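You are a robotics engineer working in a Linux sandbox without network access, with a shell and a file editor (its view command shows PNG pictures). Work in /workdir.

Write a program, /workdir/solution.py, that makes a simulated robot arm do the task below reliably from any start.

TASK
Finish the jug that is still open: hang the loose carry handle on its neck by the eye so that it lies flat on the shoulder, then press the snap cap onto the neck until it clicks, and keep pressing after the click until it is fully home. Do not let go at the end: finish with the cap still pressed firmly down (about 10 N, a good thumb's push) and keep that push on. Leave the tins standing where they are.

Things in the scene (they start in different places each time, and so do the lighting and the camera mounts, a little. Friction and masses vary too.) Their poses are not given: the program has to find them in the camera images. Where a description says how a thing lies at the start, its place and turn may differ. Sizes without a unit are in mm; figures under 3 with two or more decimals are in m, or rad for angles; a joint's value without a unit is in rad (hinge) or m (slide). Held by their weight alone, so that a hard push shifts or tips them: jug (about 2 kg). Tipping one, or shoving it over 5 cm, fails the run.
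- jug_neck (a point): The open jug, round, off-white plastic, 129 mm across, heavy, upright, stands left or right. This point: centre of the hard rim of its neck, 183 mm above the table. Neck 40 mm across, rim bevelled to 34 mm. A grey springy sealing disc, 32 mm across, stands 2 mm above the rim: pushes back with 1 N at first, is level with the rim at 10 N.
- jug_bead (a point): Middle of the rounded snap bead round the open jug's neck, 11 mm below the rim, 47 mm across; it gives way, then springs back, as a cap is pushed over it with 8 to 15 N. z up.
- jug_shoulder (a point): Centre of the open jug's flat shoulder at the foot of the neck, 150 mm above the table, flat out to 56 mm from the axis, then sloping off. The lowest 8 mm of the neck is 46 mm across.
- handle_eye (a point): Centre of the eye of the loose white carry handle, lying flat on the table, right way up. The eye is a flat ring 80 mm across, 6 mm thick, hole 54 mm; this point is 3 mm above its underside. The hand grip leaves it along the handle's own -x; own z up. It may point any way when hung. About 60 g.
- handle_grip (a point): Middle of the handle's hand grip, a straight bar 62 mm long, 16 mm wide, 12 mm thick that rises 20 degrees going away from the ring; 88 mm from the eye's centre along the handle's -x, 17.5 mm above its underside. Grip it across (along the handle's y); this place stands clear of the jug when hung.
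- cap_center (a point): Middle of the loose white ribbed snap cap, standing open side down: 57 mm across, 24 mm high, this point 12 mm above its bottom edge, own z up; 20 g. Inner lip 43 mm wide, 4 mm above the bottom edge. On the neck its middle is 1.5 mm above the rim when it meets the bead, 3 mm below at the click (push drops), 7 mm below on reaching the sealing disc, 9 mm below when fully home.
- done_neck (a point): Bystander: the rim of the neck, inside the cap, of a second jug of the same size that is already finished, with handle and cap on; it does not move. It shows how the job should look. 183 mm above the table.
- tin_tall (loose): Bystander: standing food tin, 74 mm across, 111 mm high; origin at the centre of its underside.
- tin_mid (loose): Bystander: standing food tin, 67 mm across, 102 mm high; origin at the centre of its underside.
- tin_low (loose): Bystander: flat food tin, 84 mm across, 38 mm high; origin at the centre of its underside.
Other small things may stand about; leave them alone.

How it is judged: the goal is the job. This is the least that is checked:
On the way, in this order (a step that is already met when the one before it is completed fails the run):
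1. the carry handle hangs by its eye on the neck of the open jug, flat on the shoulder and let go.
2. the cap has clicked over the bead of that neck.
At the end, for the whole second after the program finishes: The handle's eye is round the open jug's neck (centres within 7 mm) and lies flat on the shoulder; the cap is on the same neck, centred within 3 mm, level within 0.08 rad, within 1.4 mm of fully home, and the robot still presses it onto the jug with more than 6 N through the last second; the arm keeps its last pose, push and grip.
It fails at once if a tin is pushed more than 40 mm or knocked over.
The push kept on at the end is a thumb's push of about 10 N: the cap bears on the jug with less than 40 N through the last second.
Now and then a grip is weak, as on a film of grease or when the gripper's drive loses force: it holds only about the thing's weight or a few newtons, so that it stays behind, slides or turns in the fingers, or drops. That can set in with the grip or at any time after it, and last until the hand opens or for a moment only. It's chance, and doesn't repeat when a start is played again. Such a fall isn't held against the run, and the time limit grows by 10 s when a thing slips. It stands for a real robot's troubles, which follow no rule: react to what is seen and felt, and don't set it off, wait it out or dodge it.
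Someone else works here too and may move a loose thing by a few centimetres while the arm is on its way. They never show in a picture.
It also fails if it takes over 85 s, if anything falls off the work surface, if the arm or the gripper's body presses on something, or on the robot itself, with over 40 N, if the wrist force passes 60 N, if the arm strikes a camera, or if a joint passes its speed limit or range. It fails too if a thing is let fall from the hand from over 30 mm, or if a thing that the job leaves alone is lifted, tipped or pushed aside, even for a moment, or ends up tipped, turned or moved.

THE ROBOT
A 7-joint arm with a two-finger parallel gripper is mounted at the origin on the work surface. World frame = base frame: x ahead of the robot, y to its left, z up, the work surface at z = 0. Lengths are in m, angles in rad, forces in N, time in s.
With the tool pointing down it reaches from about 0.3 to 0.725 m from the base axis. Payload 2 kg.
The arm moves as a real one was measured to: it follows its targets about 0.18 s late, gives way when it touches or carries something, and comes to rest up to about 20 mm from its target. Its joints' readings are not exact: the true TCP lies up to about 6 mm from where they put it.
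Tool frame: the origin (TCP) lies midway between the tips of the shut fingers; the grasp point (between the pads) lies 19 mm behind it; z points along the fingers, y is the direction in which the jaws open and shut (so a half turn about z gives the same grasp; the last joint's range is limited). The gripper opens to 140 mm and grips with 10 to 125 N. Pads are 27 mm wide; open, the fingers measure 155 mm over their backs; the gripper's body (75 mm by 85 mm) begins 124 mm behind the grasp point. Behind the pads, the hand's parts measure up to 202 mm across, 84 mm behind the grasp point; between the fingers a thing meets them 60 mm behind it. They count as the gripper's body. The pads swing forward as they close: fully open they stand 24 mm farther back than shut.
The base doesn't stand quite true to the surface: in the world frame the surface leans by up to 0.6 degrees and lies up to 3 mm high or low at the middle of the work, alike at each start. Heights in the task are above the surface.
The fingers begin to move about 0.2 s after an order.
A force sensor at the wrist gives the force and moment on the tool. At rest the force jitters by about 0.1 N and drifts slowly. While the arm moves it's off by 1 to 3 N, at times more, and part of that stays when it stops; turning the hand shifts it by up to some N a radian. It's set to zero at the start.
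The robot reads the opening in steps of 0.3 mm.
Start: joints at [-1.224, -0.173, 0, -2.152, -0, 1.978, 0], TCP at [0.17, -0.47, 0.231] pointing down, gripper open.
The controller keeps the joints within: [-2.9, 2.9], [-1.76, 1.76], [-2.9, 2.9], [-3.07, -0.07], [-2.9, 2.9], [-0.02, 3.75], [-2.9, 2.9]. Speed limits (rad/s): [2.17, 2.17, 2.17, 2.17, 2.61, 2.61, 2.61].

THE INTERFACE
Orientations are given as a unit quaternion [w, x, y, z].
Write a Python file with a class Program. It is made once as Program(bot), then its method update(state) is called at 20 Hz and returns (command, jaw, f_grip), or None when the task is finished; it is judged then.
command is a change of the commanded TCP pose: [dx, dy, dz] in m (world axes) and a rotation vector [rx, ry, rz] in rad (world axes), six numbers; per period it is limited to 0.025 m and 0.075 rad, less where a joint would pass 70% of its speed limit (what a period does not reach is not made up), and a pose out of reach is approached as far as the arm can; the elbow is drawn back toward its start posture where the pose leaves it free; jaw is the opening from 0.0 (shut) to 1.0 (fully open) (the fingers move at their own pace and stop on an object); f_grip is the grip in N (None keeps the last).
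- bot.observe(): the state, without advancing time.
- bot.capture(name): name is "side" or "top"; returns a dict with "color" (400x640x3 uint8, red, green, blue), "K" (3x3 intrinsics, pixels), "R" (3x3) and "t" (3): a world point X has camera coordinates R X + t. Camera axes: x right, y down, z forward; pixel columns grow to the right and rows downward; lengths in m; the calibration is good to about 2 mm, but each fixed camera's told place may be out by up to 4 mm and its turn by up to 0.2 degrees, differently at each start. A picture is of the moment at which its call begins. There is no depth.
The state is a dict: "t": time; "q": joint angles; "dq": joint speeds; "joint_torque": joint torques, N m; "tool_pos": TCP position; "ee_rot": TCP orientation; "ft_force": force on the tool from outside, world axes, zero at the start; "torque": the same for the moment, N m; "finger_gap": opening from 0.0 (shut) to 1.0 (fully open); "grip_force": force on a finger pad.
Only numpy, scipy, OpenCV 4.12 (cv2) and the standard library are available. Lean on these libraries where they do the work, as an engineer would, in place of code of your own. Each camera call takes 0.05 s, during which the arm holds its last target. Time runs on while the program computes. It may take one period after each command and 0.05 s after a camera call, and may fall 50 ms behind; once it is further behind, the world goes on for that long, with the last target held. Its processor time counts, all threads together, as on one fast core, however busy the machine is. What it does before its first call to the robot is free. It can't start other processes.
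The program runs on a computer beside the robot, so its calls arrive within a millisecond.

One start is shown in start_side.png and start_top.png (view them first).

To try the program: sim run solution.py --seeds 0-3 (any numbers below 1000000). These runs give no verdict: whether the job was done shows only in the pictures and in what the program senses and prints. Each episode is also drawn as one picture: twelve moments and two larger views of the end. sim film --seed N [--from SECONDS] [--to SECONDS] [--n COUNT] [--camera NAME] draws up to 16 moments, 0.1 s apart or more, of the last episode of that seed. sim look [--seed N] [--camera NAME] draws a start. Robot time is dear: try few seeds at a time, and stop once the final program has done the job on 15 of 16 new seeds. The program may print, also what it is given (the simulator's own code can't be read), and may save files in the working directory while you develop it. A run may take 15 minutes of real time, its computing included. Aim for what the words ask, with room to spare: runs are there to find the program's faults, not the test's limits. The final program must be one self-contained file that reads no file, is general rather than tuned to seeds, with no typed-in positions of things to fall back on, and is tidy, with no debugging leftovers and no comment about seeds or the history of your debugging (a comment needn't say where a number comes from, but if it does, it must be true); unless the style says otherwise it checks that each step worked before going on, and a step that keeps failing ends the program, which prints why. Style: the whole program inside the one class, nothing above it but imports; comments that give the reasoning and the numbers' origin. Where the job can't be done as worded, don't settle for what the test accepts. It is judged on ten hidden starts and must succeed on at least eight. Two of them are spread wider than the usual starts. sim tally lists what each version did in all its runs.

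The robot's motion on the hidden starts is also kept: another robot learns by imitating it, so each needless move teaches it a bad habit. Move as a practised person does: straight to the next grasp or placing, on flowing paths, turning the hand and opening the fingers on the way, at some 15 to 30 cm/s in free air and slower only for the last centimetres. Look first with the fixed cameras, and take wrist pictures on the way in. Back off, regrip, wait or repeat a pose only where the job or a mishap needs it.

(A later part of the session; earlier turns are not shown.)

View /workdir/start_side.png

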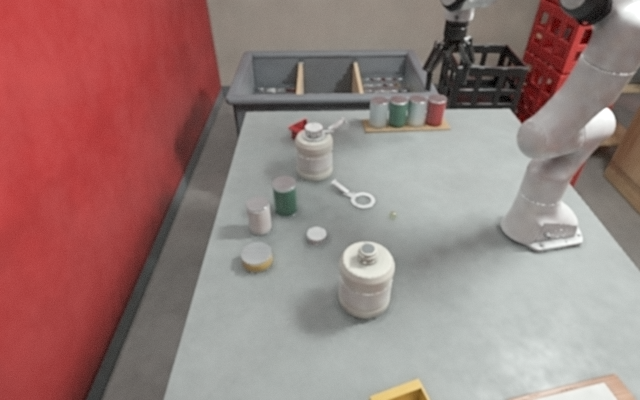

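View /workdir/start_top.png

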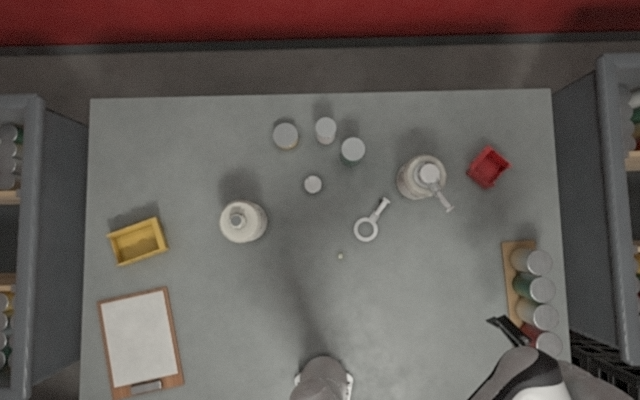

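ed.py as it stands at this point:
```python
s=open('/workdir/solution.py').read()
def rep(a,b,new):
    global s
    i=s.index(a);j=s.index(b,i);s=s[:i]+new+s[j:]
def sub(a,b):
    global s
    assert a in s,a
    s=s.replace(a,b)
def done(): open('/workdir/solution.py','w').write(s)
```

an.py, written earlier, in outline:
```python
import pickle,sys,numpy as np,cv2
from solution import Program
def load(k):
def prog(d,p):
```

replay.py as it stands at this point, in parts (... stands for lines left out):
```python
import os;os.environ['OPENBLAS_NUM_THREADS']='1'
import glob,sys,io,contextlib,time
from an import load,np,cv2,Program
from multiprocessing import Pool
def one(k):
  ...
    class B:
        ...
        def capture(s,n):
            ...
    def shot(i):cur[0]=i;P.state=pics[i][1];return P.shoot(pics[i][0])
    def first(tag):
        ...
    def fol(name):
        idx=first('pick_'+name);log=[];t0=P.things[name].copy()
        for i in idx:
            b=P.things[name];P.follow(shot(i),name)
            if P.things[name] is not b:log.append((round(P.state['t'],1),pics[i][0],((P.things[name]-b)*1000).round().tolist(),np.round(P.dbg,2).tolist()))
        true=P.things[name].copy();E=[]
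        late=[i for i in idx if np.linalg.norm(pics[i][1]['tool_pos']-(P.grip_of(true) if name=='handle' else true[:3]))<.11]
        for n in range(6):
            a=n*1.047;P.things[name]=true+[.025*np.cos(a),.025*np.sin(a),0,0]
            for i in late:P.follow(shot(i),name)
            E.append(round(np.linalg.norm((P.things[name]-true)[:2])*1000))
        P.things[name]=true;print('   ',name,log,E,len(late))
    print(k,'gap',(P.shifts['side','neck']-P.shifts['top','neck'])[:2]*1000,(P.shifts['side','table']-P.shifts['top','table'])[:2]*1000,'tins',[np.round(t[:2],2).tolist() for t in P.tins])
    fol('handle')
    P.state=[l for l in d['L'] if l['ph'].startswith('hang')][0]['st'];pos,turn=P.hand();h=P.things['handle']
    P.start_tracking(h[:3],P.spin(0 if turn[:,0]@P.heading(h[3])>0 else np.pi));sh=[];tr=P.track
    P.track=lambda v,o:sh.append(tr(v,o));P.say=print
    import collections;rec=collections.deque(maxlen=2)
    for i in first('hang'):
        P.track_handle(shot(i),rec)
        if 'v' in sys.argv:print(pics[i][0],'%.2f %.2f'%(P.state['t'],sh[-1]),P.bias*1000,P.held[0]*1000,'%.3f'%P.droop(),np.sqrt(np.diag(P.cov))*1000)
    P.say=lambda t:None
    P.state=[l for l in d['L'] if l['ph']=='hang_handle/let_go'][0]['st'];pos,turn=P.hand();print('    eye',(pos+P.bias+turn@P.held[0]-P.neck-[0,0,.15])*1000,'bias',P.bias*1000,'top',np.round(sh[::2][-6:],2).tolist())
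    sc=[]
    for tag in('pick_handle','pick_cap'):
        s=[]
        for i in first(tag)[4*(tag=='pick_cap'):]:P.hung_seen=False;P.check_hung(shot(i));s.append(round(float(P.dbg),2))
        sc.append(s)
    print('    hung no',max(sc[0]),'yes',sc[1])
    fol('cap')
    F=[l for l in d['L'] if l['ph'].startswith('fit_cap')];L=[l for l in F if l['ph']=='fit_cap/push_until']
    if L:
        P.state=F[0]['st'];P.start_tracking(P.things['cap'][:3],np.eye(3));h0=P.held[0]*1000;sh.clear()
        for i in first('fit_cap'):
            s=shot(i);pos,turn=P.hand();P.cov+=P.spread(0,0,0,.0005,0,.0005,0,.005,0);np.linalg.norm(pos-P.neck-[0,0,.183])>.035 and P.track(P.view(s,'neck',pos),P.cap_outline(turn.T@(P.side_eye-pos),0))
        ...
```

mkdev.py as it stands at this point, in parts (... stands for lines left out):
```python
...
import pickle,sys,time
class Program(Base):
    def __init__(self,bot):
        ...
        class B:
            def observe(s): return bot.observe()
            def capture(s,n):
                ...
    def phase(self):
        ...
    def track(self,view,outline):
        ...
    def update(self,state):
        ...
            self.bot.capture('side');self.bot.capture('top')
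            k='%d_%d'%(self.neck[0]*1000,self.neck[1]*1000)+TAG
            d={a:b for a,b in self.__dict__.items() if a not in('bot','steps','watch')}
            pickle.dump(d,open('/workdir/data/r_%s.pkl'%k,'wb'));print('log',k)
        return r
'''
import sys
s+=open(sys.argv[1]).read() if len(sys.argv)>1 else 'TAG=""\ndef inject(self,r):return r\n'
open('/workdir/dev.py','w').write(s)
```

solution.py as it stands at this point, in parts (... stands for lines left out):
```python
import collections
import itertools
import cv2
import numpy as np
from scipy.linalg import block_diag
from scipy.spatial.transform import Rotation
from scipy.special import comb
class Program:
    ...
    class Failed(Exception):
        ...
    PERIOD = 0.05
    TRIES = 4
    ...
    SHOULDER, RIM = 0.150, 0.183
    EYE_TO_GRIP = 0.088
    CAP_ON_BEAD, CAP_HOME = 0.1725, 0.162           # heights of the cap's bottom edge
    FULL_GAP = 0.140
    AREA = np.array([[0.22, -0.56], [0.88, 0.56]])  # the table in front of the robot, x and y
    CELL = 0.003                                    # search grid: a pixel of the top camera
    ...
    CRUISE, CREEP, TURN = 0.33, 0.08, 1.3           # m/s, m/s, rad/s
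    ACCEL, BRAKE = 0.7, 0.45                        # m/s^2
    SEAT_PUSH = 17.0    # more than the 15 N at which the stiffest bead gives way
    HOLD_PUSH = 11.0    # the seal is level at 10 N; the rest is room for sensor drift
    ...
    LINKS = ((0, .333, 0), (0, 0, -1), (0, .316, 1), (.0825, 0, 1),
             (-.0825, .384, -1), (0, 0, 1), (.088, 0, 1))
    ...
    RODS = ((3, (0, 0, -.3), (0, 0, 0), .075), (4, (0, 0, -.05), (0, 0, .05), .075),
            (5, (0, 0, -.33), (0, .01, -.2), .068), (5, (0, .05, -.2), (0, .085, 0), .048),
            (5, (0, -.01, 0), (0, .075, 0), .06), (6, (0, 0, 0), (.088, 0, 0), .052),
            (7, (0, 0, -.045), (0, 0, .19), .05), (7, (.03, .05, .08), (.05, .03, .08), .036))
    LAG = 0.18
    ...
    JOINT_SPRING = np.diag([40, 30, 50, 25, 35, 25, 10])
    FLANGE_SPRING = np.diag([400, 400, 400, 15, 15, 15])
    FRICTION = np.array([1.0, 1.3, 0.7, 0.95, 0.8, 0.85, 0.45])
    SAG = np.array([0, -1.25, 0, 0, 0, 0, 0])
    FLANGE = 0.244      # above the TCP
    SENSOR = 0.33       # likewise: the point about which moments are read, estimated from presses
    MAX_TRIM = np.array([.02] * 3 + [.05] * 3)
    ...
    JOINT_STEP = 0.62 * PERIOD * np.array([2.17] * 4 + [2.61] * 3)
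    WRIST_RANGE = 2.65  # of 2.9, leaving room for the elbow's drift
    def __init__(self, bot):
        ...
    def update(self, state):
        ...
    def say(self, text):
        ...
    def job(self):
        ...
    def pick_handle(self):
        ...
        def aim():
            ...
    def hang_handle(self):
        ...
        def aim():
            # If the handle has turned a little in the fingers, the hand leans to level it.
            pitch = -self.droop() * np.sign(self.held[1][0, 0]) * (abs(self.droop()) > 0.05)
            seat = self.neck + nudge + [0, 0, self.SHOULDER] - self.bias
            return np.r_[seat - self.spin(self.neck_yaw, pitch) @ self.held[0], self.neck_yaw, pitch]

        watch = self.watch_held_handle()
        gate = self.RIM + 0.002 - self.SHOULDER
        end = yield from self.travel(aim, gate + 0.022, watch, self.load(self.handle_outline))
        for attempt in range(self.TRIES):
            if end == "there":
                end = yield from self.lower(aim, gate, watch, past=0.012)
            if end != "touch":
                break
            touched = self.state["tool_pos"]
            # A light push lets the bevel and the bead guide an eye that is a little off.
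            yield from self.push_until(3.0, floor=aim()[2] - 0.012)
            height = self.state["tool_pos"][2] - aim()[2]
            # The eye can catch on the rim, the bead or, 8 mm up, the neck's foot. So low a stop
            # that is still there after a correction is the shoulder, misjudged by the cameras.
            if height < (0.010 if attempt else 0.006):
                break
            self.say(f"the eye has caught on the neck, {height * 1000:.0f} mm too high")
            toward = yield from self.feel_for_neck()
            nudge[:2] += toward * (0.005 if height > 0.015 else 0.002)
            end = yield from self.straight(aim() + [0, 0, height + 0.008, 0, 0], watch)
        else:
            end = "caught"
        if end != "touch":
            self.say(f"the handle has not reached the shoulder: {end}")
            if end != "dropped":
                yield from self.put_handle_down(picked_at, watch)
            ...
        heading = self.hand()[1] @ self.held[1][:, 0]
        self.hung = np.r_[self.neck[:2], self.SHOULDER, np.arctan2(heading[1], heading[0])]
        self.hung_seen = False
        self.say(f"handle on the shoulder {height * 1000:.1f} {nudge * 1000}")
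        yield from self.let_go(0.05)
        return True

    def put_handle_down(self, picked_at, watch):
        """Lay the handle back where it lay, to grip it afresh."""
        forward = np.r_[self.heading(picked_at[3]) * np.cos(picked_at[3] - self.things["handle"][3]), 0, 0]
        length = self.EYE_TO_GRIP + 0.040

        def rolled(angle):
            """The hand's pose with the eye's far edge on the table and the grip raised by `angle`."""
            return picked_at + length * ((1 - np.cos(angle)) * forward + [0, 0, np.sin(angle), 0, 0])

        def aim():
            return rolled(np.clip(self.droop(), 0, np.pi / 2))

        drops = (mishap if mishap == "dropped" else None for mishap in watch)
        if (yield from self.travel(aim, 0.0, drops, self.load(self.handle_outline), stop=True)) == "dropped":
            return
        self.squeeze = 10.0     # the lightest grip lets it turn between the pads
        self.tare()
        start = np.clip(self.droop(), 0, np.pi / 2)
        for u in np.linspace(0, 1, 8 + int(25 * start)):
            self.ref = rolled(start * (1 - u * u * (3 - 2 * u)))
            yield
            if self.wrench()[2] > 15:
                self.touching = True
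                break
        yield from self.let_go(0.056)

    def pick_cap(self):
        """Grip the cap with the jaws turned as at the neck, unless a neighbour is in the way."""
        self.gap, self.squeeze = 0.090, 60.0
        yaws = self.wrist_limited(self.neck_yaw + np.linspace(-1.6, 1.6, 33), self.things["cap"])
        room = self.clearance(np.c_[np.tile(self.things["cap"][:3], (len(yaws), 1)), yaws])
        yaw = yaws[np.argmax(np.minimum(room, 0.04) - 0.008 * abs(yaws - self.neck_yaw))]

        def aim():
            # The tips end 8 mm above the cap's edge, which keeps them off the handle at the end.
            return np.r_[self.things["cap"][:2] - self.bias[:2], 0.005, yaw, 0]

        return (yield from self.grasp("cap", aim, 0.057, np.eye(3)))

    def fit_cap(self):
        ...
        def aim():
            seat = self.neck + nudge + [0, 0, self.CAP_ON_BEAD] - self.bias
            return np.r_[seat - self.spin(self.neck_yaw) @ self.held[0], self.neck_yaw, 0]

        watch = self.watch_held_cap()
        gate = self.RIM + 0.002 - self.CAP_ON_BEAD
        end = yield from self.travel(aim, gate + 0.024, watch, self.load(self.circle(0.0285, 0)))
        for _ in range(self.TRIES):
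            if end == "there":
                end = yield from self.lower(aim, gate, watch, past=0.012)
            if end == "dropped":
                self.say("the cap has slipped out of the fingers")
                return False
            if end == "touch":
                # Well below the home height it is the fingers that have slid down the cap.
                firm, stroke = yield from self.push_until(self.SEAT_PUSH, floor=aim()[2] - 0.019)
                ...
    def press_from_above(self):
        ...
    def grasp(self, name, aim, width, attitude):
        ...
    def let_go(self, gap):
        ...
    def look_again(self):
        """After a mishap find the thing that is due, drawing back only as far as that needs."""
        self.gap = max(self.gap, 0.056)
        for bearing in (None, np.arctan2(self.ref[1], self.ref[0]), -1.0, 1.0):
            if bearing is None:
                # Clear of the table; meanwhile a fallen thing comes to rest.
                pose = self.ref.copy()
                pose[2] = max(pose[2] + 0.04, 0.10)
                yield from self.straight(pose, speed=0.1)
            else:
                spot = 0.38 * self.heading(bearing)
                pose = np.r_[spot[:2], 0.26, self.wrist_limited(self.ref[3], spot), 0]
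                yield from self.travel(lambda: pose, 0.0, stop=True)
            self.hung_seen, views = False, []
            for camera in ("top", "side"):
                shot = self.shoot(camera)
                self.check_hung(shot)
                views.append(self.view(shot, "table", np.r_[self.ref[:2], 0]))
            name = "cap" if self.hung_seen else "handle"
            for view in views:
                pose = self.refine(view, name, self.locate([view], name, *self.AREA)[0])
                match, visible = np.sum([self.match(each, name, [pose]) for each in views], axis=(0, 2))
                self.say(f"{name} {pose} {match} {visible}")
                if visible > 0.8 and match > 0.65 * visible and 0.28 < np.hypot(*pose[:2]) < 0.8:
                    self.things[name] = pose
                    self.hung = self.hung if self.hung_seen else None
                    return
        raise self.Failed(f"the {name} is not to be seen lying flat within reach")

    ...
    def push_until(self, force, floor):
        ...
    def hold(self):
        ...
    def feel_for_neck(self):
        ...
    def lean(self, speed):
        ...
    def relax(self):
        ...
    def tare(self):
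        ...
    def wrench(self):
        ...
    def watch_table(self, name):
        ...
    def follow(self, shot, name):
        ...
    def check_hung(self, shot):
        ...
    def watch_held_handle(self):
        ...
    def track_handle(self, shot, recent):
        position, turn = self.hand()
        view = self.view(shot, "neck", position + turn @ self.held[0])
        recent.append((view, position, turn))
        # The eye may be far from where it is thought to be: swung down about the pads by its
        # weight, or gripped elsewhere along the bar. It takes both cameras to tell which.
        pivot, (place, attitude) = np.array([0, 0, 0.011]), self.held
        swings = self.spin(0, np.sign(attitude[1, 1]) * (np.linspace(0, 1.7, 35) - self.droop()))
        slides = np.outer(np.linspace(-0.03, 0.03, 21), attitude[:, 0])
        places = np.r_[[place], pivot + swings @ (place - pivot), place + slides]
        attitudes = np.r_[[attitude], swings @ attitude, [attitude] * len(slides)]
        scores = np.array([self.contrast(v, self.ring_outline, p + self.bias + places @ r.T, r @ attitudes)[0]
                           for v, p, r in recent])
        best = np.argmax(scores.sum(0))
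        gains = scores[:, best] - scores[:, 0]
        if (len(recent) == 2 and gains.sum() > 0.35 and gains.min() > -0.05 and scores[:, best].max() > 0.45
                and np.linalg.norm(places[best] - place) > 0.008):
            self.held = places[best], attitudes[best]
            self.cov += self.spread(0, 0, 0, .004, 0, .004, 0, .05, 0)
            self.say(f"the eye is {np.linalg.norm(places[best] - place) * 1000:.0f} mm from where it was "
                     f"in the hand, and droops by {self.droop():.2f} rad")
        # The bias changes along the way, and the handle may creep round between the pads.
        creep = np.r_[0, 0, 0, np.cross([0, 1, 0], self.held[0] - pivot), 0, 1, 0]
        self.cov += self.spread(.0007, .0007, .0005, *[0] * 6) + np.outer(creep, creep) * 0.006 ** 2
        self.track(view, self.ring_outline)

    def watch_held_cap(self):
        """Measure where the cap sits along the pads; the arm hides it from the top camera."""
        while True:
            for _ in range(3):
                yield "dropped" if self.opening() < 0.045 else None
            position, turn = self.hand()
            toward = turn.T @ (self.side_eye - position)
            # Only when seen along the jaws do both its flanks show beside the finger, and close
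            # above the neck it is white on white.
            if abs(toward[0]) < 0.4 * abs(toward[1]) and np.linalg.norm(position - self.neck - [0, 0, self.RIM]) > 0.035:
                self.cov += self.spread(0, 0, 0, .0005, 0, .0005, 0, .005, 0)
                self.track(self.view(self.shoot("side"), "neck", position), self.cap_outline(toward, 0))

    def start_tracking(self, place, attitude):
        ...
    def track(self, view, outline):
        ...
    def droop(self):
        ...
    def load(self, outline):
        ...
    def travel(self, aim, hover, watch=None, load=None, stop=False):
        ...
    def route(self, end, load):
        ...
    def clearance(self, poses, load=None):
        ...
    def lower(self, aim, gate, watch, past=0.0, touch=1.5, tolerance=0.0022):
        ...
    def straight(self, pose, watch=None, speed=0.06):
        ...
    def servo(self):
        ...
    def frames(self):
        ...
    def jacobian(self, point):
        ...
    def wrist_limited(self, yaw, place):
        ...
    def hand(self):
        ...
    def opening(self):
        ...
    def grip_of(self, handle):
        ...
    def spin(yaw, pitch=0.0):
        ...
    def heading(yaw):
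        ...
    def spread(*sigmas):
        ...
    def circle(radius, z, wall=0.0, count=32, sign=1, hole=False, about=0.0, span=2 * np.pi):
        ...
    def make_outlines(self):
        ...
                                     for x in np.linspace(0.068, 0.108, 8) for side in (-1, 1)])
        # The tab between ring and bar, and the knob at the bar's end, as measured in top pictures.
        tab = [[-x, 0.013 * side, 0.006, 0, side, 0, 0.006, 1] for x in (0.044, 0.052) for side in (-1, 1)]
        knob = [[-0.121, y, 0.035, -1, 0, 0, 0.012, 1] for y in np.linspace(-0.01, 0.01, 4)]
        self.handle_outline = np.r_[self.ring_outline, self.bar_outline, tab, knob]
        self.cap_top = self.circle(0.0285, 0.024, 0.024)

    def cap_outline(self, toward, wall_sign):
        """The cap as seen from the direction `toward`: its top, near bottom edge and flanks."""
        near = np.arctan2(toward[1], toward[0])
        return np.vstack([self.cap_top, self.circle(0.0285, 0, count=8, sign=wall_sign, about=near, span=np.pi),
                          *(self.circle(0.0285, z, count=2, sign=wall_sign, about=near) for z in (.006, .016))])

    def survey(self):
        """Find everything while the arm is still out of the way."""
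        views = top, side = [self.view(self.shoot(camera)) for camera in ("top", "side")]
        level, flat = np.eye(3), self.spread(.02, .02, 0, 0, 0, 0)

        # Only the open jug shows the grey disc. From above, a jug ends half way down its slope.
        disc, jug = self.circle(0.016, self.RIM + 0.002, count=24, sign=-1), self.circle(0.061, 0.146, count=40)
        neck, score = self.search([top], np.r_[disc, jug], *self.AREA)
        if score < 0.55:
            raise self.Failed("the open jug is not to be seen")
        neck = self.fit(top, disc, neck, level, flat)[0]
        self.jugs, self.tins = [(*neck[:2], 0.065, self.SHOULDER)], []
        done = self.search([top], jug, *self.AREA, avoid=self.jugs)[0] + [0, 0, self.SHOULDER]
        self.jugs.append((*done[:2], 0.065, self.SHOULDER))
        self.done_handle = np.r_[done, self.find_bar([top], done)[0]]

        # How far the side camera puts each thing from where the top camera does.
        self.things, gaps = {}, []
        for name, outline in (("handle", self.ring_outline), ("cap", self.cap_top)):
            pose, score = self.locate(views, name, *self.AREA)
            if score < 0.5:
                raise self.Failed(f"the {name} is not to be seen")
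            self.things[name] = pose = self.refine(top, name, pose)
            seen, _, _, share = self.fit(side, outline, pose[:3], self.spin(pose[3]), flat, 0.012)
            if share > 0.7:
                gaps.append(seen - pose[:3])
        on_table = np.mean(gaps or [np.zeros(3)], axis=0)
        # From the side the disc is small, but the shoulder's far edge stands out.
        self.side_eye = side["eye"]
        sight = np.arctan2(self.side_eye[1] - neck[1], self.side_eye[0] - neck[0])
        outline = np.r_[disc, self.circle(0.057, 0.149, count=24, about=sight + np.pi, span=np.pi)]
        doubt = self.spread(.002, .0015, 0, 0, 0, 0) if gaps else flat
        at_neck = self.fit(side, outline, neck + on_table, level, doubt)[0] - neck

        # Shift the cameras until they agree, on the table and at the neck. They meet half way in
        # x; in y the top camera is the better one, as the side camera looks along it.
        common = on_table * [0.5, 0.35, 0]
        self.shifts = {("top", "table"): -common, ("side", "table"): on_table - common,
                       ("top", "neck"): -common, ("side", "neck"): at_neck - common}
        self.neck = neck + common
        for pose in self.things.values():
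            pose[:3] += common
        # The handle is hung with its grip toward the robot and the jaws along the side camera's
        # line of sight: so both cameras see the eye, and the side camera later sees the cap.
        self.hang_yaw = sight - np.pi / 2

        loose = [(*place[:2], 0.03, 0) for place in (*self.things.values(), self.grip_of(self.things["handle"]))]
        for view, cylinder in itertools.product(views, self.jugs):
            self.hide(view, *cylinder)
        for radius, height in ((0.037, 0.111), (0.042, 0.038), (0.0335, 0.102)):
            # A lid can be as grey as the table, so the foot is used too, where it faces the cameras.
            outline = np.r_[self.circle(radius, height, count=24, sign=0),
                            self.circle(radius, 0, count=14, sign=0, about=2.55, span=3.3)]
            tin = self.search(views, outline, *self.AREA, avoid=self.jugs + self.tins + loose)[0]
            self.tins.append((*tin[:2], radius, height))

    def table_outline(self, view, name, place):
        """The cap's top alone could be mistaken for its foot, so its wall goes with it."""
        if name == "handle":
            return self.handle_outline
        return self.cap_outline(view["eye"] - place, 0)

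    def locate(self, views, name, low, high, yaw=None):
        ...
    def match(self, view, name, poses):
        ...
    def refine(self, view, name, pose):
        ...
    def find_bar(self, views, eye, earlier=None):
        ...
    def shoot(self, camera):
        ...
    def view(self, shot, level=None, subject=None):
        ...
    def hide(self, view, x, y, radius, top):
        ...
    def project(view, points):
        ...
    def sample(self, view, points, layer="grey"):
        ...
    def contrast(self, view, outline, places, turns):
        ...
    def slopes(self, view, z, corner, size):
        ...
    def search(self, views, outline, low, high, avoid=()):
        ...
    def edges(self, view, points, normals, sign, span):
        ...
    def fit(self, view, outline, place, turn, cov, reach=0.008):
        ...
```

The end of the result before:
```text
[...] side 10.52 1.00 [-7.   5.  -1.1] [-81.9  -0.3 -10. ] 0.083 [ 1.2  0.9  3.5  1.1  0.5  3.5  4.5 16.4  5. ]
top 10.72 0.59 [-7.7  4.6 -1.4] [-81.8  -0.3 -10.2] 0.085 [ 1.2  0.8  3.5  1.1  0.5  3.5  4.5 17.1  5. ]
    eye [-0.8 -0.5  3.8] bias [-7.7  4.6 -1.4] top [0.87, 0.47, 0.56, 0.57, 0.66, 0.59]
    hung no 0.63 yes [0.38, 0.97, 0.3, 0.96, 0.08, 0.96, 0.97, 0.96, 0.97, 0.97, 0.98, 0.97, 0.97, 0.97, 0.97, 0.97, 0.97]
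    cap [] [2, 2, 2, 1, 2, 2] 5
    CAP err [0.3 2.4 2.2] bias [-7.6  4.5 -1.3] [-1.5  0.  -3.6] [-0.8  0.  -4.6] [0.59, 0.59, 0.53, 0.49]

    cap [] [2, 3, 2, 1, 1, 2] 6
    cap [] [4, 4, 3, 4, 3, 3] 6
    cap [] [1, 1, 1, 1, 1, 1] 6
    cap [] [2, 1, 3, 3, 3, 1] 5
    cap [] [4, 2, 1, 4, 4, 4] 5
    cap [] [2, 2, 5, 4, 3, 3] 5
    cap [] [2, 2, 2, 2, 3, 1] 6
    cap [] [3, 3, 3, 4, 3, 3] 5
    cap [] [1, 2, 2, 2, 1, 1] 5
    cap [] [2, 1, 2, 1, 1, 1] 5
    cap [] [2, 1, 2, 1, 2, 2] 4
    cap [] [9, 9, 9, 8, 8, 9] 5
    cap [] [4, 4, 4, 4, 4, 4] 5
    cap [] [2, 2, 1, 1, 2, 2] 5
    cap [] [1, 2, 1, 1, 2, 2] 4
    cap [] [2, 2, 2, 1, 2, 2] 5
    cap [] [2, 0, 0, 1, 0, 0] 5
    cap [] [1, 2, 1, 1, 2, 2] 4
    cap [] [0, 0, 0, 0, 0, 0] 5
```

```bash
cd /workdir && python3 - <<'E'
from ed import *
sub("and np.linalg.norm(places[best] - place) > 0.008):","and np.linalg.norm(places[best] - place) > 0.011):")
rep('''    def cap_outline(self, toward, wall_sign):''','''    def survey(self):''','''    def cap_outline(self, toward):
        """The cap as seen from the direction `toward`: its top, near bottom edge and flanks."""
        near = np.arctan2(toward[1], toward[0])
        return np.vstack([self.cap_top, self.circle(0.0285, 0, count=8, sign=0, about=near, span=np.pi),
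                          *(self.circle(0.0285, z, count=2, sign=0, about=near) for z in (.006, .016))])

''')
sub('self.cap_outline(view["eye"] - place, 0)','self.cap_outline(view["eye"] - place)')
sub('self.cap_outline(toward, 0)','self.cap_outline(toward)')
done()
for f in('replay.py','an.py'):
    s=open(f).read().replace("-pos),0)","-pos))");open(f,'w').write(s)
E
for q in .0005 .001 .002; do sed "s/P.spread(0,0,0,.0005,0,.0005,0,.005,0)/P.spread(0,0,0,$q,0,$q,0,.005,0)/" replay.py > r2.py; python3 r2.py > o.txt; grep "CAP err" o.txt | sed 's/.*err \[ *//; s/ .*//' | tr '\n' ' '; echo; done; grep -E "eye" o.txt | cut -c1-70;  grep -E "eye" rep_old.txt | cut -c1-50
```

```text
-1.5 0.2 0.8 -0.9 0.2 0.7 -1. 0.5 0.8 0.3 -2. -1.8 -2.8 -1.4 0.6 0.1 1.4 -1.1 -2.6 
-0.4 0.4 0.3 0.1 0. 0.4 0.2 0. 0.5 1.8 -1.6 -0.3 -1.3 1.1 0.9 0.3 1.3 -0.3 -1.1 
-0.4 0.3 0.1 0.2 0.1 0.1 2.2 -0.1 0.8 1.4 -1.2 0.1 0.9 1.3 1. 0.2 1. -0.3 -0.7 
    eye [ 0.  -1.3 -0.4] bias [-3.3 11.5 -0.5] top [0.93, 1.0, 1.0, 1.
    eye [-2.4 -0.1  1.9] bias [-2.   2.7 -1.4] top [0.81, 0.91, 0.92, 
    eye [-0.4 -0.1  3.6] bias [-1.2  3.5  0.9] top [1.0, 1.0, 1.0, 1.0
    eye [-0.7 -0.6 -0. ] bias [-2.6  2.6  0. ] top [0.64, 0.87, 0.91, 
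    eye [-0.5  0.3  1.2] bias [-5.2  0.2 -0.5] top [0.42, 0.82, 0.95, 
    eye [ 0.  -0.7  1.5] bias [-4.8  2.3 -0.7] top [0.89, 0.88, 0.9, 0
    eye [-0.4  0.1 -0.6] bias [-1.4  4.3  0.1] top [0.91, 0.89, 0.94, 
    eye [-0.7 -0.2  2.8] bias [-5.5 -3.1 -0.3] top [0.92, 0.79, 0.92, 
    eye [-0.6 -0.2  1.4] bias [-3.5  3.8  0.2] top [0.32, 0.53, 0.63, 
    eye [ 1.4 -0.3 -1. ] bias [-4.6  8.5 -0.6] top [0.75, 0.87, 0.88, 
    eye [ 0.5 -1.2 -1.8] bias [ 1.1  9.7 -3.2] top [0.41, 0.35, 0.27, 
    eye [-0.7 -1.2 -1.5] bias [-2.8  5.9 -1.3] top [0.86, 0.89, 0.98, 
    eye [ 0.6  0.3 -1.1] bias [-5.4  8.2  1.1] top [0.62, 0.85, 0.6, 0
    eye [ 0.4 -0.4 -0.3] bias [-3.3  6.3 -0.6] top [0.75, 0.68, 0.6, 0
    eye [1.  1.  2.1] bias [-6.8  1.8  0.2] top [0.68, 0.58, 0.38, 0.4
    eye [-0.7 -0.5  3.2] bias [-8.   4.6 -1.6] top [0.89, 0.43, 0.6, 0
    eye [-0.3  0.4  2.9] bias [-7.9  4.6  0.5] top [1.0, 0.87, 0.8, 0.
    eye [-18.9  -2.1   2.5] bias [-2.8 -2.8  1.1] top [0.28, 0.35, 0.1
the eye is 12 mm from where it was in the hand, and droops by 0.15 rad
    eye [-175.5   15.   -15. ] bias [-3.   6.9 -1.2] top [0.82, 0.62, 
    eye [ 0.1 -1.2 -0.1] bias [-3.1 11.6 -0.5] top
    eye [-2.4 -0.   1.4] bias [-2.3  2.7 -1.7] top
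    eye [-0.3 -0.1  3.5] bias [-2.   3.6  0.9] top
    eye [-0.8 -0.6 -0.2] bias [-2.3  2.6  0.2] top
    eye [-0.6  0.4  1.2] bias [-4.8  0.1 -0.8] top
    eye [ 0.1 -0.9  1.8] bias [-4.3  2.2 -0.6] top
    eye [-0.4  0.1 -0. ] bias [-1.1  4.1  0.2] top
    eye [-0.7 -0.2  2.8] bias [-5.5 -3.1 -0.3] top
    eye [-0.5 -0.3  1.6] bias [-3.7  3.8  0.3] top
    eye [ 1.5 -0.4 -1.1] bias [-4.2  8.3 -0.8] top
    eye [ 0.7 -1.2 -1.4] bias [ 0.9  9.7 -2.9] top
    eye [-0.6 -1.3 -1.3] bias [-2.8  5.9 -1.1] top
    eye [ 0.8  0.3 -0.8] bias [-5.3  8.3  0.9] top
    eye [ 0.4 -0.4 -0.6] bias [-3.4  6.2 -0.8] top
    eye [0.9 0.9 2. ] bias [-6.9  1.6  0.1] top [0
    eye [-0.5 -0.5  3.4] bias [-7.9  4.7 -1.7] top
    eye [-0.3  0.4  2.7] bias [-7.9  4.5  0.5] top
    eye [-17.3  -3.5   2.9] bias [-2.5 -3.8 -0.6] 
    eye [-173.7   12.8  -15.8] bias [-2.9  4.8 -0.
```

```bash
cd /workdir && python3 - <<'E'
from ed import *
sub("self.spread(0, 0, 0, .0005, 0, .0005, 0, .005, 0)","self.spread(0, 0, 0, .001, 0, .001, 0, .005, 0)")
rep('''            self.hung_seen, views = False, []''','''        raise self.Failed(f"the {name} is not to be seen lying''','''            shots = [self.shoot(camera) for camera in ("top", "side")]
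            self.hung_seen = False
            for shot in shots:
                self.check_hung(shot)
            name = "cap" if self.hung_seen else "handle"
            # It may lie anywhere, so all that stands on the table is masked as if in front of it.
            views = [self.view(shot, "table", np.array([0.5, -3, 0])) for shot in shots]
            for view in views:
                pose = self.locate([view], name, *self.AREA)[0]
                plain = 1.0
                if name == "handle":
                    # The ring looks the same at any yaw, so the bar has to show as well.
                    pose[3], plain = self.find_bar(views, pose[:3])
                pose = self.refine(view, name, pose)
                match, visible = np.sum([self.match(each, name, [pose]) for each in views], axis=(0, 2))
                self.say(f"{name} {pose} {match} {visible} {plain}")
                if (visible > 0.8 and match > 0.7 * visible and plain > 0.75
                        and 0.28 < np.hypot(*pose[:2]) < 0.8):
                    self.things[name] = pose
                    self.hung = self.hung if self.hung_seen else None
                    return
''')
done()
s=open('mkdev.py').read().replace("open('/workdir/dev.py','w')","open('/workdir/'+(sys.argv[2] if len(sys.argv)>2 else 'dev.py'),'w')");open('mkdev.py','w').write(s)
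T='''TAG="_%s"
def inject(self,r):
    ph=self.L[-1]['ph'];st=self.state;z=st['tool_pos'][2]
    S=self.__dict__.setdefault('inj',{'on':False,'done':False})
    if not S['on'] and not S['done'] and (%s):
        S.update(on=True,t=st['t'],jaw=%s);print('   INJECT',st['t'],ph)
    if S['on'] and (self.gap>0 or st['t']>S['t']+%s):S.update(on=False,done=True);print('   inject ends',st['t'])
    if S['on']:
        if st['t']>S['t']+.4:S['jaw']+=np.clip(.000006*(st['grip_force']-%s),-.00002,.00005)*%s
        return r[0],S['jaw']/.14,r[2]
    return r
'''
open('i_swing.py','w').write(T%('swing',"ph=='hang_handle/travel' and z>.1",'.0158',99,.5,2))
open('i_hdrop.py','w').write(T%('hdrop',"ph=='hang_handle/travel' and z>.06",'.04',.6,0,0))
open('i_cdrop.py','w').write(T%('cdrop',"ph=='fit_cap/travel' and z>.04",'.07',.6,0,0))
open('i_slide.py','w').write(T%('slide',"ph=='fit_cap/travel' and z>.1",'.0555',99,2.5,2))
E
for k in swing slide; do python3 mkdev.py i_$k.py dev_$k.py; done
(sim run dev_swing.py --seeds 20 > o1.txt 2>&1 &  sim run dev_slide.py --seeds 21 > o2.txt 2>&1; wait); cat o1.txt o2.txt
```

```text
seed 20: ran (31.6 s)
  peaks (forces smoothed over 0.04 s; joint_speed as a share of its limit): {'wrist_N': 17.98, 'joint_speed': 0.36}; upsets: ['handle was moved 26 mm at 2.3 s']
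  printed:
      2.5 s  the handle has moved by 26 mm
       INJECT 5.65 hang_handle/travel
       WEAK 5.95 5.2 N gap 15.7 z 0.150 hang_handle/travel
      6.8 s  the eye is 41 mm from where it was in the hand, and droops by 0.45 rad
      6.8 s  the handle has not reached the shoulder: turned
       weak ends 10.35 0.0 N gap 15.7 z 0.010 hang_handle/put_handle_down/let_go
       inject ends 10.35
     11.7 s  handle [ 3.59406478e-01 -1.45312324e-01 -3.89904205e-09  4.37070427e-01] 1.4710900783538818 1.899999976158142 1.5448977947235107
     20.1 s  handle on the shoulder 2.6 [0. 0. 0.]
     29.4 s  firm True click 8.5 -10.4
     30.2 s  cap home and held with 11.5 N
    log 563_-265_swing
seed 20 drawn, picture: /workdir/pics/film_40_20.png
1 run
seed 21: ran (25.81 s, 0.06 s of it while the program computed)
  peaks (forces smoothed over 0.04 s; joint_speed as a share of its limit): {'wrist_N': 18.54, 'joint_speed': 0.48}
  printed:
      9.4 s  handle on the shoulder 3.5 [0. 0. 0.]
       INJECT 15.5583 fit_cap/travel
       WEAK 16.31 28.8 N gap 55.9 z 0.197 fit_cap/travel
     19.9 s  firm False click 0.0 -19.4
     19.9 s  the fingers have slid on the cap; pressing it from above instead
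       weak ends 19.91 10.6 N gap 57.6 z 0.159 fit_cap/press_from_above/let_go
       inject ends 19.9083
     24.4 s  cap home and held with 11.4 N
    log 551_375_slide
seed 21 drawn, picture: /workdir/pics/film_41_21.png
1 run
```

```bash
cd /workdir && sim film --seed 20 --from 5.5 --to 14.5 --n 16 --camera side; sim film --seed 21 --from 18 --to 25.5 --n 16 --camera side; python3 an.py 563_-265_swing pic 5.5 12 a.png; python3 an.py 551_375_slide 18 25 3 | cut -c1-200
```

View /workdir/a.png

View /workdir/pics/film_41_21.png

```text
picture: /workdir/pics/part_0_20.png
picture: /workdir/pics/part_1_21.png
18.01 fit_cap/lower p [557.9 370.9 203.3] ref-p [ -1.4  -0.5 -11. ] e [-1.4 -0.5  0.3] [-1 -1  2] trim [-0.1 -0.8  1.1] F [ 0.8 -0.3  0.2] g 58 2
18.16 fit_cap/lower p [557.1 370.7 195.3] ref-p [-0.6 -0.3 -9.4] e [-0.6 -0.3 -0.4] [0 0 1] trim [-0.3 -0.9  1. ] F [-0.6  0.4 -0.3] g 58 2
18.31 fit_cap/lower p [556.1 370.5 188.6] ref-p [ 0.4 -0.  -7.6] e [ 0.4 -0.1 -0.6] [1 0 0] trim [-0.3 -0.9  0.9] F [-0.5  0.5 -0.4] g 58 2
18.46 fit_cap/lower p [556.  370.1 183.1] ref-p [ 0.5  0.3 -5.8] e [ 0.5  0.3 -0.4] [2 1 0] trim [-0.2 -0.9  0.8] F [-0.2  0.3 -0.2] g 58 2
18.61 fit_cap/push_until p [556.6 369.9 179. ] ref-p [-0.2  0.5 -5.2] e [-0.1  0.5 -0.5] [2 2 1] trim [-0.1 -0.8  0.7] F [-1.2  0.1  3.9] g 58 3
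18.76 fit_cap/push_until p [556.8 370.  178.9] ref-p [-0.6  0.4 -8.8] e [-0.4  0.5 -4.1] [2 3 1] trim [-0.1 -0.8  0.7] F [-1.1 -0.4  4.2] g 58 3
18.91 fit_cap/push_until p [557.  370.  178.4] ref-p [ -1.1   0.2 -12.1] e [-0.8  0.4 -7.4] [2 4 2] trim [-0.1 -0.8  0.7] F [-1.4 -0.6  5.5] g 58 3
19.06 fit_cap/push_until p [557.7 370.  176.6] ref-p [ -2.    0.1 -14. ] e [-1.7  0.3 -9.3] [1 6 3] trim [-0.1 -0.8  0.7] F [-0.7 -0.7  6.1] g 58 3
19.21 fit_cap/push_until p [558.1 370.  173.9] ref-p [ -2.6   0.  -15.1] e [ -2.4   0.2 -10.3] [1 8 4] trim [-0.1 -0.8  0.7] F [-0.6 -0.4  6.3] g 58 3
19.36 fit_cap/push_until p [558.4 370.  171.1] ref-p [ -3.1  -0.  -16.1] e [ -2.8   0.1 -11.3] [ 0 10  4] trim [-0.1 -0.8  0.7] F [-0.8 -0.3  6.8] g 58 3
19.51 fit_cap/push_until p [558.6 370.  168.2] ref-p [ -3.3  -0.1 -16.9] e [ -3.2  -0.  -12.1] [-1 12  5] trim [-0.1 -0.8  0.7] F [-0.3  0.   6.2] g 58 3
19.66 fit_cap/push_until p [558.6 370.  165. ] ref-p [ -3.5  -0.2 -17.5] e [ -3.4  -0.1 -12.7] [-2 14  5] trim [-0.1 -0.8  0.7] F [-0.2 -0.5  6.5] g 58 3
19.81 fit_cap/push_until p [558.6 370.  161.7] ref-p [ -3.4  -0.3 -17.9] e [ -3.4  -0.2 -13.1] [-3 15  5] trim [-0.1 -0.8  0.7] F [ 0.2 -0.3  6.6] g 58 3
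19.96 _from_above/let_go p [558.7 370.1 159.4] ref-p [-0.   0.  -0.1] e [-0.   0.  -0.1] [-4 16  5] trim [-0.1 -0.8  0.7] F [-1.  -1.   9.6] g 58 5
20.11 _from_above/let_go p [558.9 369.7 160.5] ref-p [-0.2  0.5 -1.1] e [-0.2  0.5 -1.1] [-4 13  4] trim [-0.2 -0.7  0.6] F [0.1 0.8 0.2] g 58 2
20.26 rom_above/straight p [557.6 368.1 160.7] ref-p [1.  2.  0.8] e [ 1.1  2.  -1.3] [1 0 2] trim [ 0.  -0.3  0.2] F [-0.3 -0.3  0.2] g 72 0
20.41 rom_above/straight p [558.2 368.1 160.3] ref-p [-0.   2.1 10.9] e [0.4 2.1 1.6] [ 4 -4  2] trim [0.2 0.3 0.3] F [-0.   0.4 -0.8] g 72 0
20.56 rom_above/straight p [557.9 368.8 166.1] ref-p [-0.4  1.5 19.4] e [0.3 1.4 3.7] [ 7 -6  1] trim [0.3 0.5 0.7] F [ 0.3 -0.2 -0.9] g 72 0
20.71 rom_above/straight p [557.5 370.3 179.6] ref-p [-0.7  0.1 21.4] e [0.2 0.  2.8] [ 6 -7  1] trim [0.3 0.6 1. ] F [-0.1 -0.3 -0.5] g 72 0
20.86 rom_above/straight p [556.7 370.5 196.9] ref-p [-0.5 -0.1 17.2] e [ 0.3 -0.1 -0. ] [ 4 -6  1] trim [0.3 0.5 1.1] F [-0.3  0.4 -0.1] g 72 0
21.01 rom_above/straight p [556.2 369.9 212.4] ref-p [-0.3  0.5  9. ] e [ 0.2  0.5 -2.6] [ 4 -3  1] trim [0.3 0.6 0.8] F [0.4 0.6 0.3] g 72 0
21.16 p/press_from_above p [555.9 370.  222.1] ref-p [-0.1  0.5 -0.1] e [ 0.1  0.5 -4. ] [3 0 1] trim [ 0.4  0.7 -0.2] F [-0.1  0.3  0.5] g 72 0
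21.31 p/press_from_above p [556.1 370.3 223.6] ref-p [-0.2  0.2 -1.6] e [-0.2  0.2 -2.6] [1 1 2] trim [ 0.3  0.8 -1. ] F [-0.   0.1 -0.2] g 72 0
21.46 p/press_from_above p [556.2 370.  223.6] ref-p [-0.4  0.4 -1.6] e [-0.4  0.4 -1.8] [1 1 2] trim [ 0.3  0.9 -1.6] F [-0.3  0.4 -0.1] g 37 0
21.61 s_from_above/lower p [555.9 369.6 222.9] ref-p [-0.   0.9 -4.9] e [-0.   0.9 -1. ] [2 0 1] trim [ 0.2  1.1 -1.9] F [-0.1  0.   0.1] g 1 0
21.76 s_from_above/lower p [555.6 369.9 221.1] ref-p [  0.3   0.6 -13.7] e [ 0.3  0.6 -3.1] [ 2 -1  2] trim [ 0.3  1.3 -2.4] F [0.2 0.5 0.9] g 0 0
21.91 s_from_above/lower p [556.6 370.9 210.6] ref-p [ -0.7  -0.4 -11.4] e [-0.7 -0.4 -0.8] [0 2 1] trim [ 0.2  1.2 -2.8] F [ 0.4  0.4 -0.3] g 0 0
22.06 m_above/push_until p [556.9 371.9 200.8] ref-p [-1.2 -1.4 -6.4] e [-1.1 -1.4  1. ] [0 0 1] trim [ 0.1  1.2 -2.8] F [-0.4 -0.   4.2] g -0 3
22.21 m_above/push_until p [556.8 372.8 200.6] ref-p [ -1.4  -2.5 -10. ] e [-1.1 -2.4 -4.5] [-1  1  0] trim [ 0.1  1.2 -2.8] F [-1.2 -0.6  6. ] g 0 3
22.36 m_above/push_until p [557.4 374.7 200. ] ref-p [ -2.1  -4.3 -13.1] e [-1.9 -4.3 -8.2] [-6  4  1] trim [ 0.1  1.2 -2.8] F [-0.2  1.6  4.4] g -0 2
22.51 m_above/push_until p [556.8 375.6 196.2] ref-p [ -1.8  -5.2 -13. ] e [-1.4 -5.1 -8.2] [-8  4  0] trim [ 0.1  1.2 -2.8] F [-2.7 -2.   9. ] g 0 4
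22.66 m_above/push_until p [556.8 375.  195.8] ref-p [ -2.4  -4.8 -16.4] e [ -1.8  -4.5 -11.6] [-7  4  1] trim [ 0.1  1.2 -2.8] F [-2.5 -1.  11.1] g 0 5
22.81 m_above/push_until p [556.3 373.  193.7] ref-p [ -2.3  -3.1 -18. ] e [ -1.8  -2.8 -13.3] [-4  1  2] trim [ 0.1  1.2 -2.8] F [-0.6 -0.6  3.6] g 0 2
22.96 m_above/push_until p [557.6 373.5 192. ] ref-p [ -3.9  -3.9 -20.1] e [ -3.5  -3.5 -15.4] [-8  7  2] trim [ 0.1  1.2 -2.8] F [-0.7 -1.  10. ] g 0 5
23.11 m_above/push_until p [557.7 373.5 191.9] ref-p [ -4.5  -4.2 -23.5] e [ -3.9  -3.8 -19. ] [-9  8  2] trim [ 0.1  1.2 -2.8] F [-2.6 -1.9 14.8] g 0 8
23.26 m_above/push_until p [557.6 373.5 191.8] ref-p [ -5.   -4.6 -26. ] e [ -4.3  -4.2 -22.4] [-10  10   2] trim [ 0.1  1.2 -2.8] F [-2.7 -1.8 16.1] g 0 8
23.41 m_above/push_until p [557.6 373.5 191.8] ref-p [ -5.5  -5.  -27.7] e [ -4.8  -4.5 -25.1] [-11  13   2] trim [ 0.1  1.2 -2.8] F [-2.5 -1.7 16.8] g 0 9
23.56 ss_from_above/hold p [557.6 373.4 191.8] ref-p [ -6.1  -5.4 -27. ] e [ -5.4  -4.9 -27.1] [-13  15   2] trim [ 0.1  1.2 -2.8] F [-2.3 -1.6 17.6] g 0 9
23.71 ss_from_above/hold p [557.6 373.4 191.9] ref-p [ -6.5  -5.7 -22.8] e [ -5.9  -5.3 -26.7] [-14  17   2] trim [ 0.1  1.2 -2.8] F [-1.8 -1.3 15.4] g 0 8
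23.86 ss_from_above/hold p [557.6 373.4 191.9] ref-p [ -6.9  -5.9 -19.8] e [ -6.4  -5.6 -23.7] [-14  17   2] trim [ 0.1  1.2 -2.8] F [-1.4 -0.8 14. ] g 0 7
24.01 ss_from_above/hold p [557.6 373.4 191.9] ref-p [ -7.2  -6.  -17.7] e [ -6.8  -5.8 -20.8] [-14  17   2] trim [ 0.1  1.2 -2.8] F [-1.1 -0.7 13. ] g 0 7
24.16 ss_from_above/hold p [557.6 373.4 192. ] ref-p [ -7.4  -6.2 -16.4] e [ -7.1  -6.  -18.5] [-13  17   2] trim [ 0.1  1.2 -2.8] F [-1.2 -0.6 12.3] g 0 6
24.31 ss_from_above/hold p [557.6 373.4 192. ] ref-p [ -7.6  -6.3 -15.6] e [ -7.3  -6.2 -16.9] [-13  18   1] trim [ 0.1  1.2 -2.8] F [-1.  -0.5 11.8] g 0 6
```

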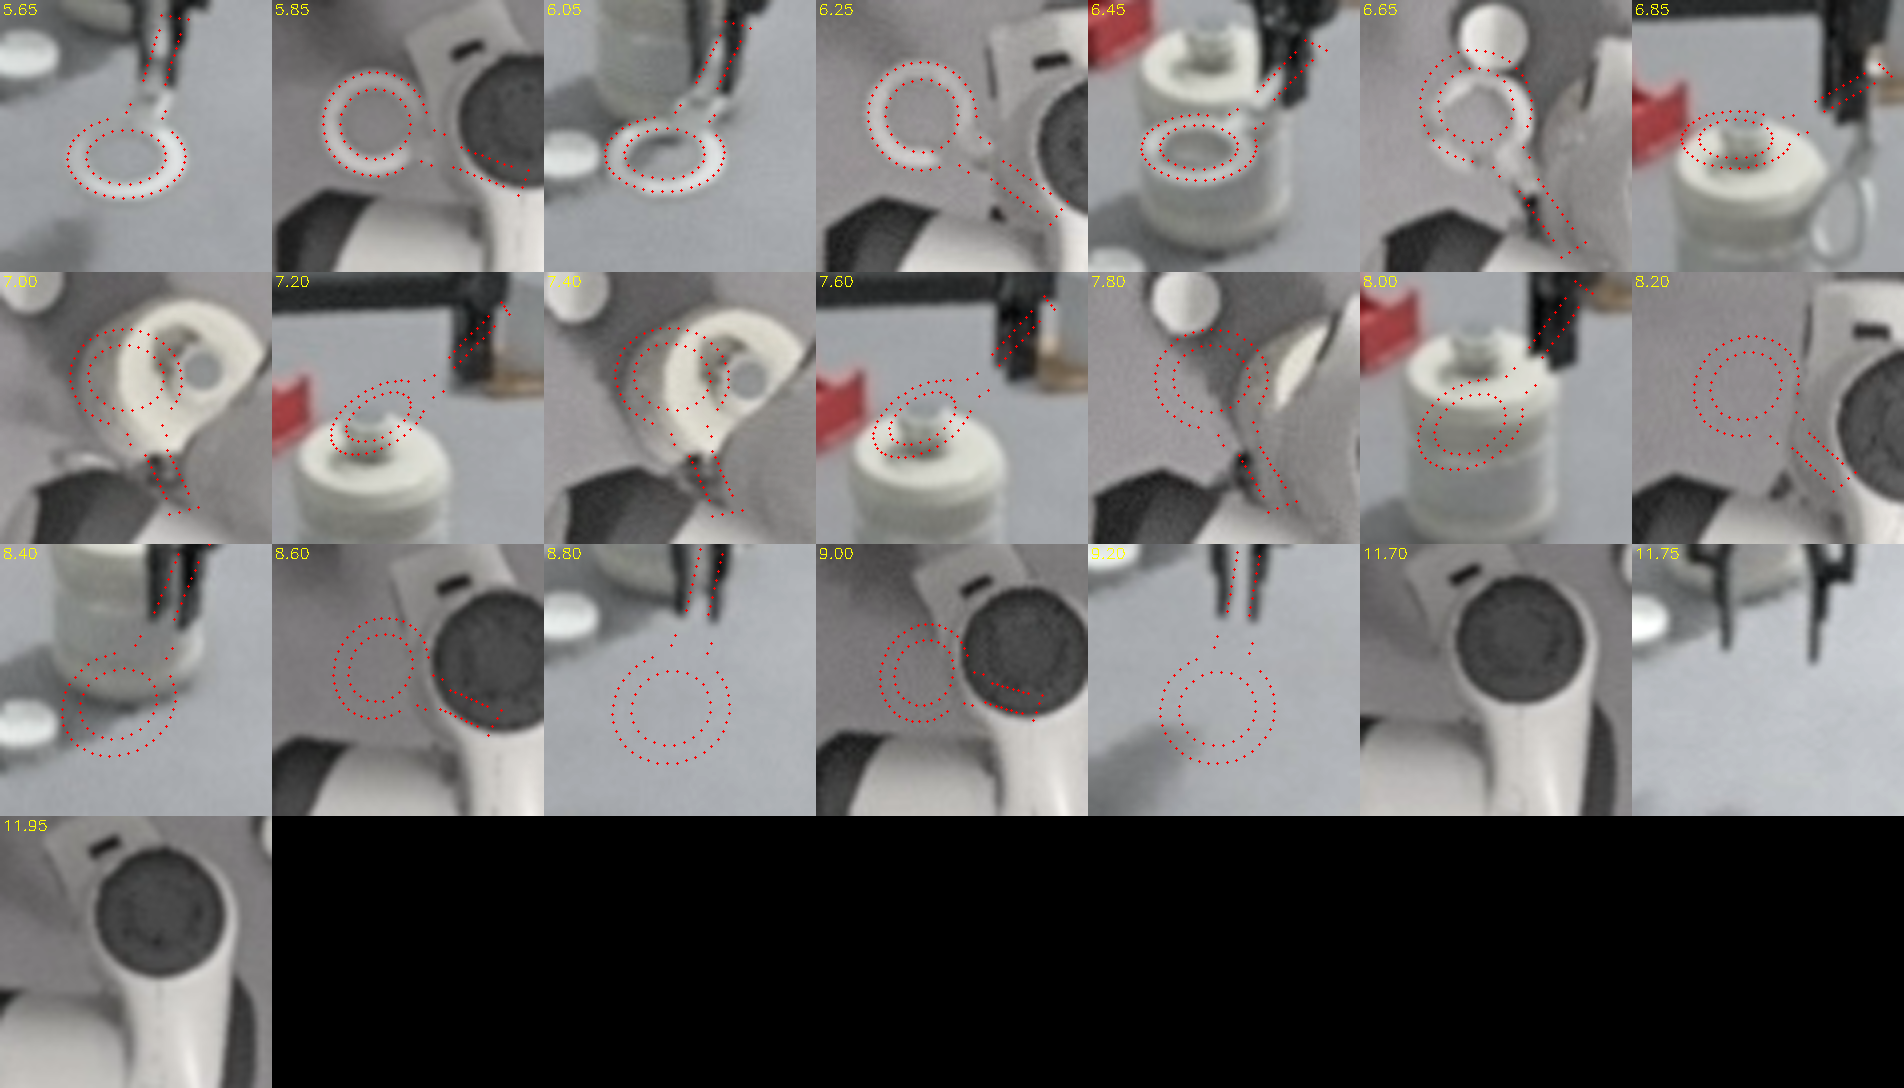

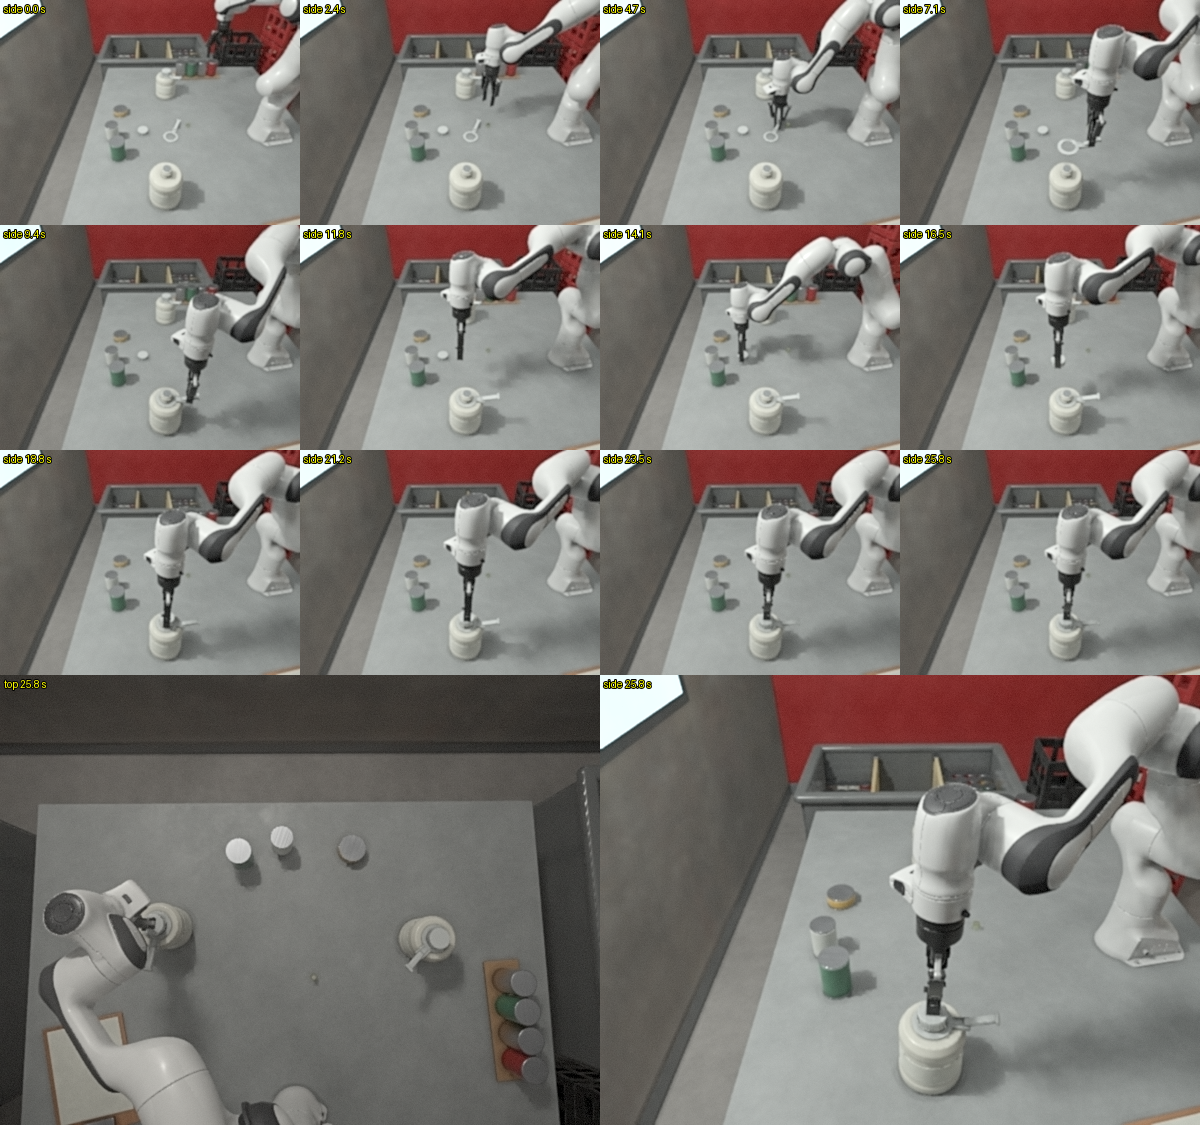

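```bash
cd /workdir && python3 - <<'E'
from ed import *
rep('''    def put_handle_down(self''','''    def pick_cap(self):''','''    def put_handle_down(self, picked_at):
        """Lay the handle back where it lay, to grip it afresh."""
        forward = np.r_[self.heading(self.things["handle"][3]), 0, 0]
        length = self.EYE_TO_GRIP + 0.040

        def rolled(angle):
            """The hand's pose with the eye's far edge on the table and the grip raised by `angle`."""
            return picked_at + length * ((1 - np.cos(angle)) * forward + [0, 0, np.sin(angle), 0, 0])

        # It may hang lower than the pictures tell, so it is carried high and the table is felt.
        pose = rolled(np.clip(self.droop(), 0, np.pi / 2))
        hover = picked_at[2] + length + 0.015 - pose[2]
        load = np.r_[self.load(self.handle_outline), [[0, y, -length] for y in (-0.04, 0.04)]]
        drops = ("dropped" if self.opening() < 0.006 else None for _ in itertools.count())
        end = yield from self.travel(lambda: pose, hover, drops, load)
        if end == "there":
            end = yield from self.lower(lambda: pose, hover, drops, touch=3.0)
        if end == "dropped":
            return
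        self.relax()
        self.squeeze = 10.0     # the lightest grip lets it turn between the pads
        start = np.arcsin(np.clip((self.ref[2] - picked_at[2]) / length, 0, 1))
        if end == "touch":
            yield from self.straight(rolled(start) + [0, 0, 0.005, 0, 0], speed=0.1)
        for u in np.linspace(0, 1, 8 + int(25 * start)):
            self.ref = rolled(start * (1 - u * u * (3 - 2 * u)))
            yield
            if self.wrench()[2] > 15:
                self.touching = True
                break
        yield from self.let_go(0.056)

''')
sub("self.put_handle_down(picked_at, watch)","self.put_handle_down(picked_at)")
sub('''                # Well below the home height it is the fingers that have slid down the cap.
                firm, stroke = yield from self.push_until(self.SEAT_PUSH, floor=aim()[2] - 0.019)''','''                # Home is 10.5 mm down. Fingers that slide down the cap meet the handle at 19 mm.
                firm, stroke = yield from self.push_until(self.SEAT_PUSH, floor=aim()[2] - 0.016)''')
done()
E
python3 - <<'E'
from an import *
d=load('563_-265_swing')
print([(round(l['st']['t'],2),round(l['st']['grip_force'],2),round(l['st']['finger_gap']*140,1)) for l in d['L'] if 5.6<l['st']['t']<7.3])
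E
```

```text
[(5.65, 49.8, 13.7), (5.75, 49.8, 13.7), (5.8, 49.8, 13.7), (5.85, 49.8, 13.7), (5.95, 5.23, 15.7), (6.0, 3.79, 16.0), (6.05, 3.75, 16.0), (6.15, 3.75, 16.0), (6.2, 3.75, 16.0), (6.25, 3.75, 16.0), (6.35, 3.75, 16.0), (6.4, 3.04, 16.0), (6.45, 2.28, 16.0), (6.55, 1.55, 16.0), (6.6, 0.83, 16.0), (6.65, 0.43, 16.0), (6.75, 1.9, 16.0), (6.8, 2.0, 16.0), (6.85, 1.96, 16.0), (6.95, 0.0, 16.0), (7.0, 0.0, 16.0), (7.1, 0.0, 16.0), (7.15, 0.0, 16.0), (7.2, 0.0, 16.0)]
```

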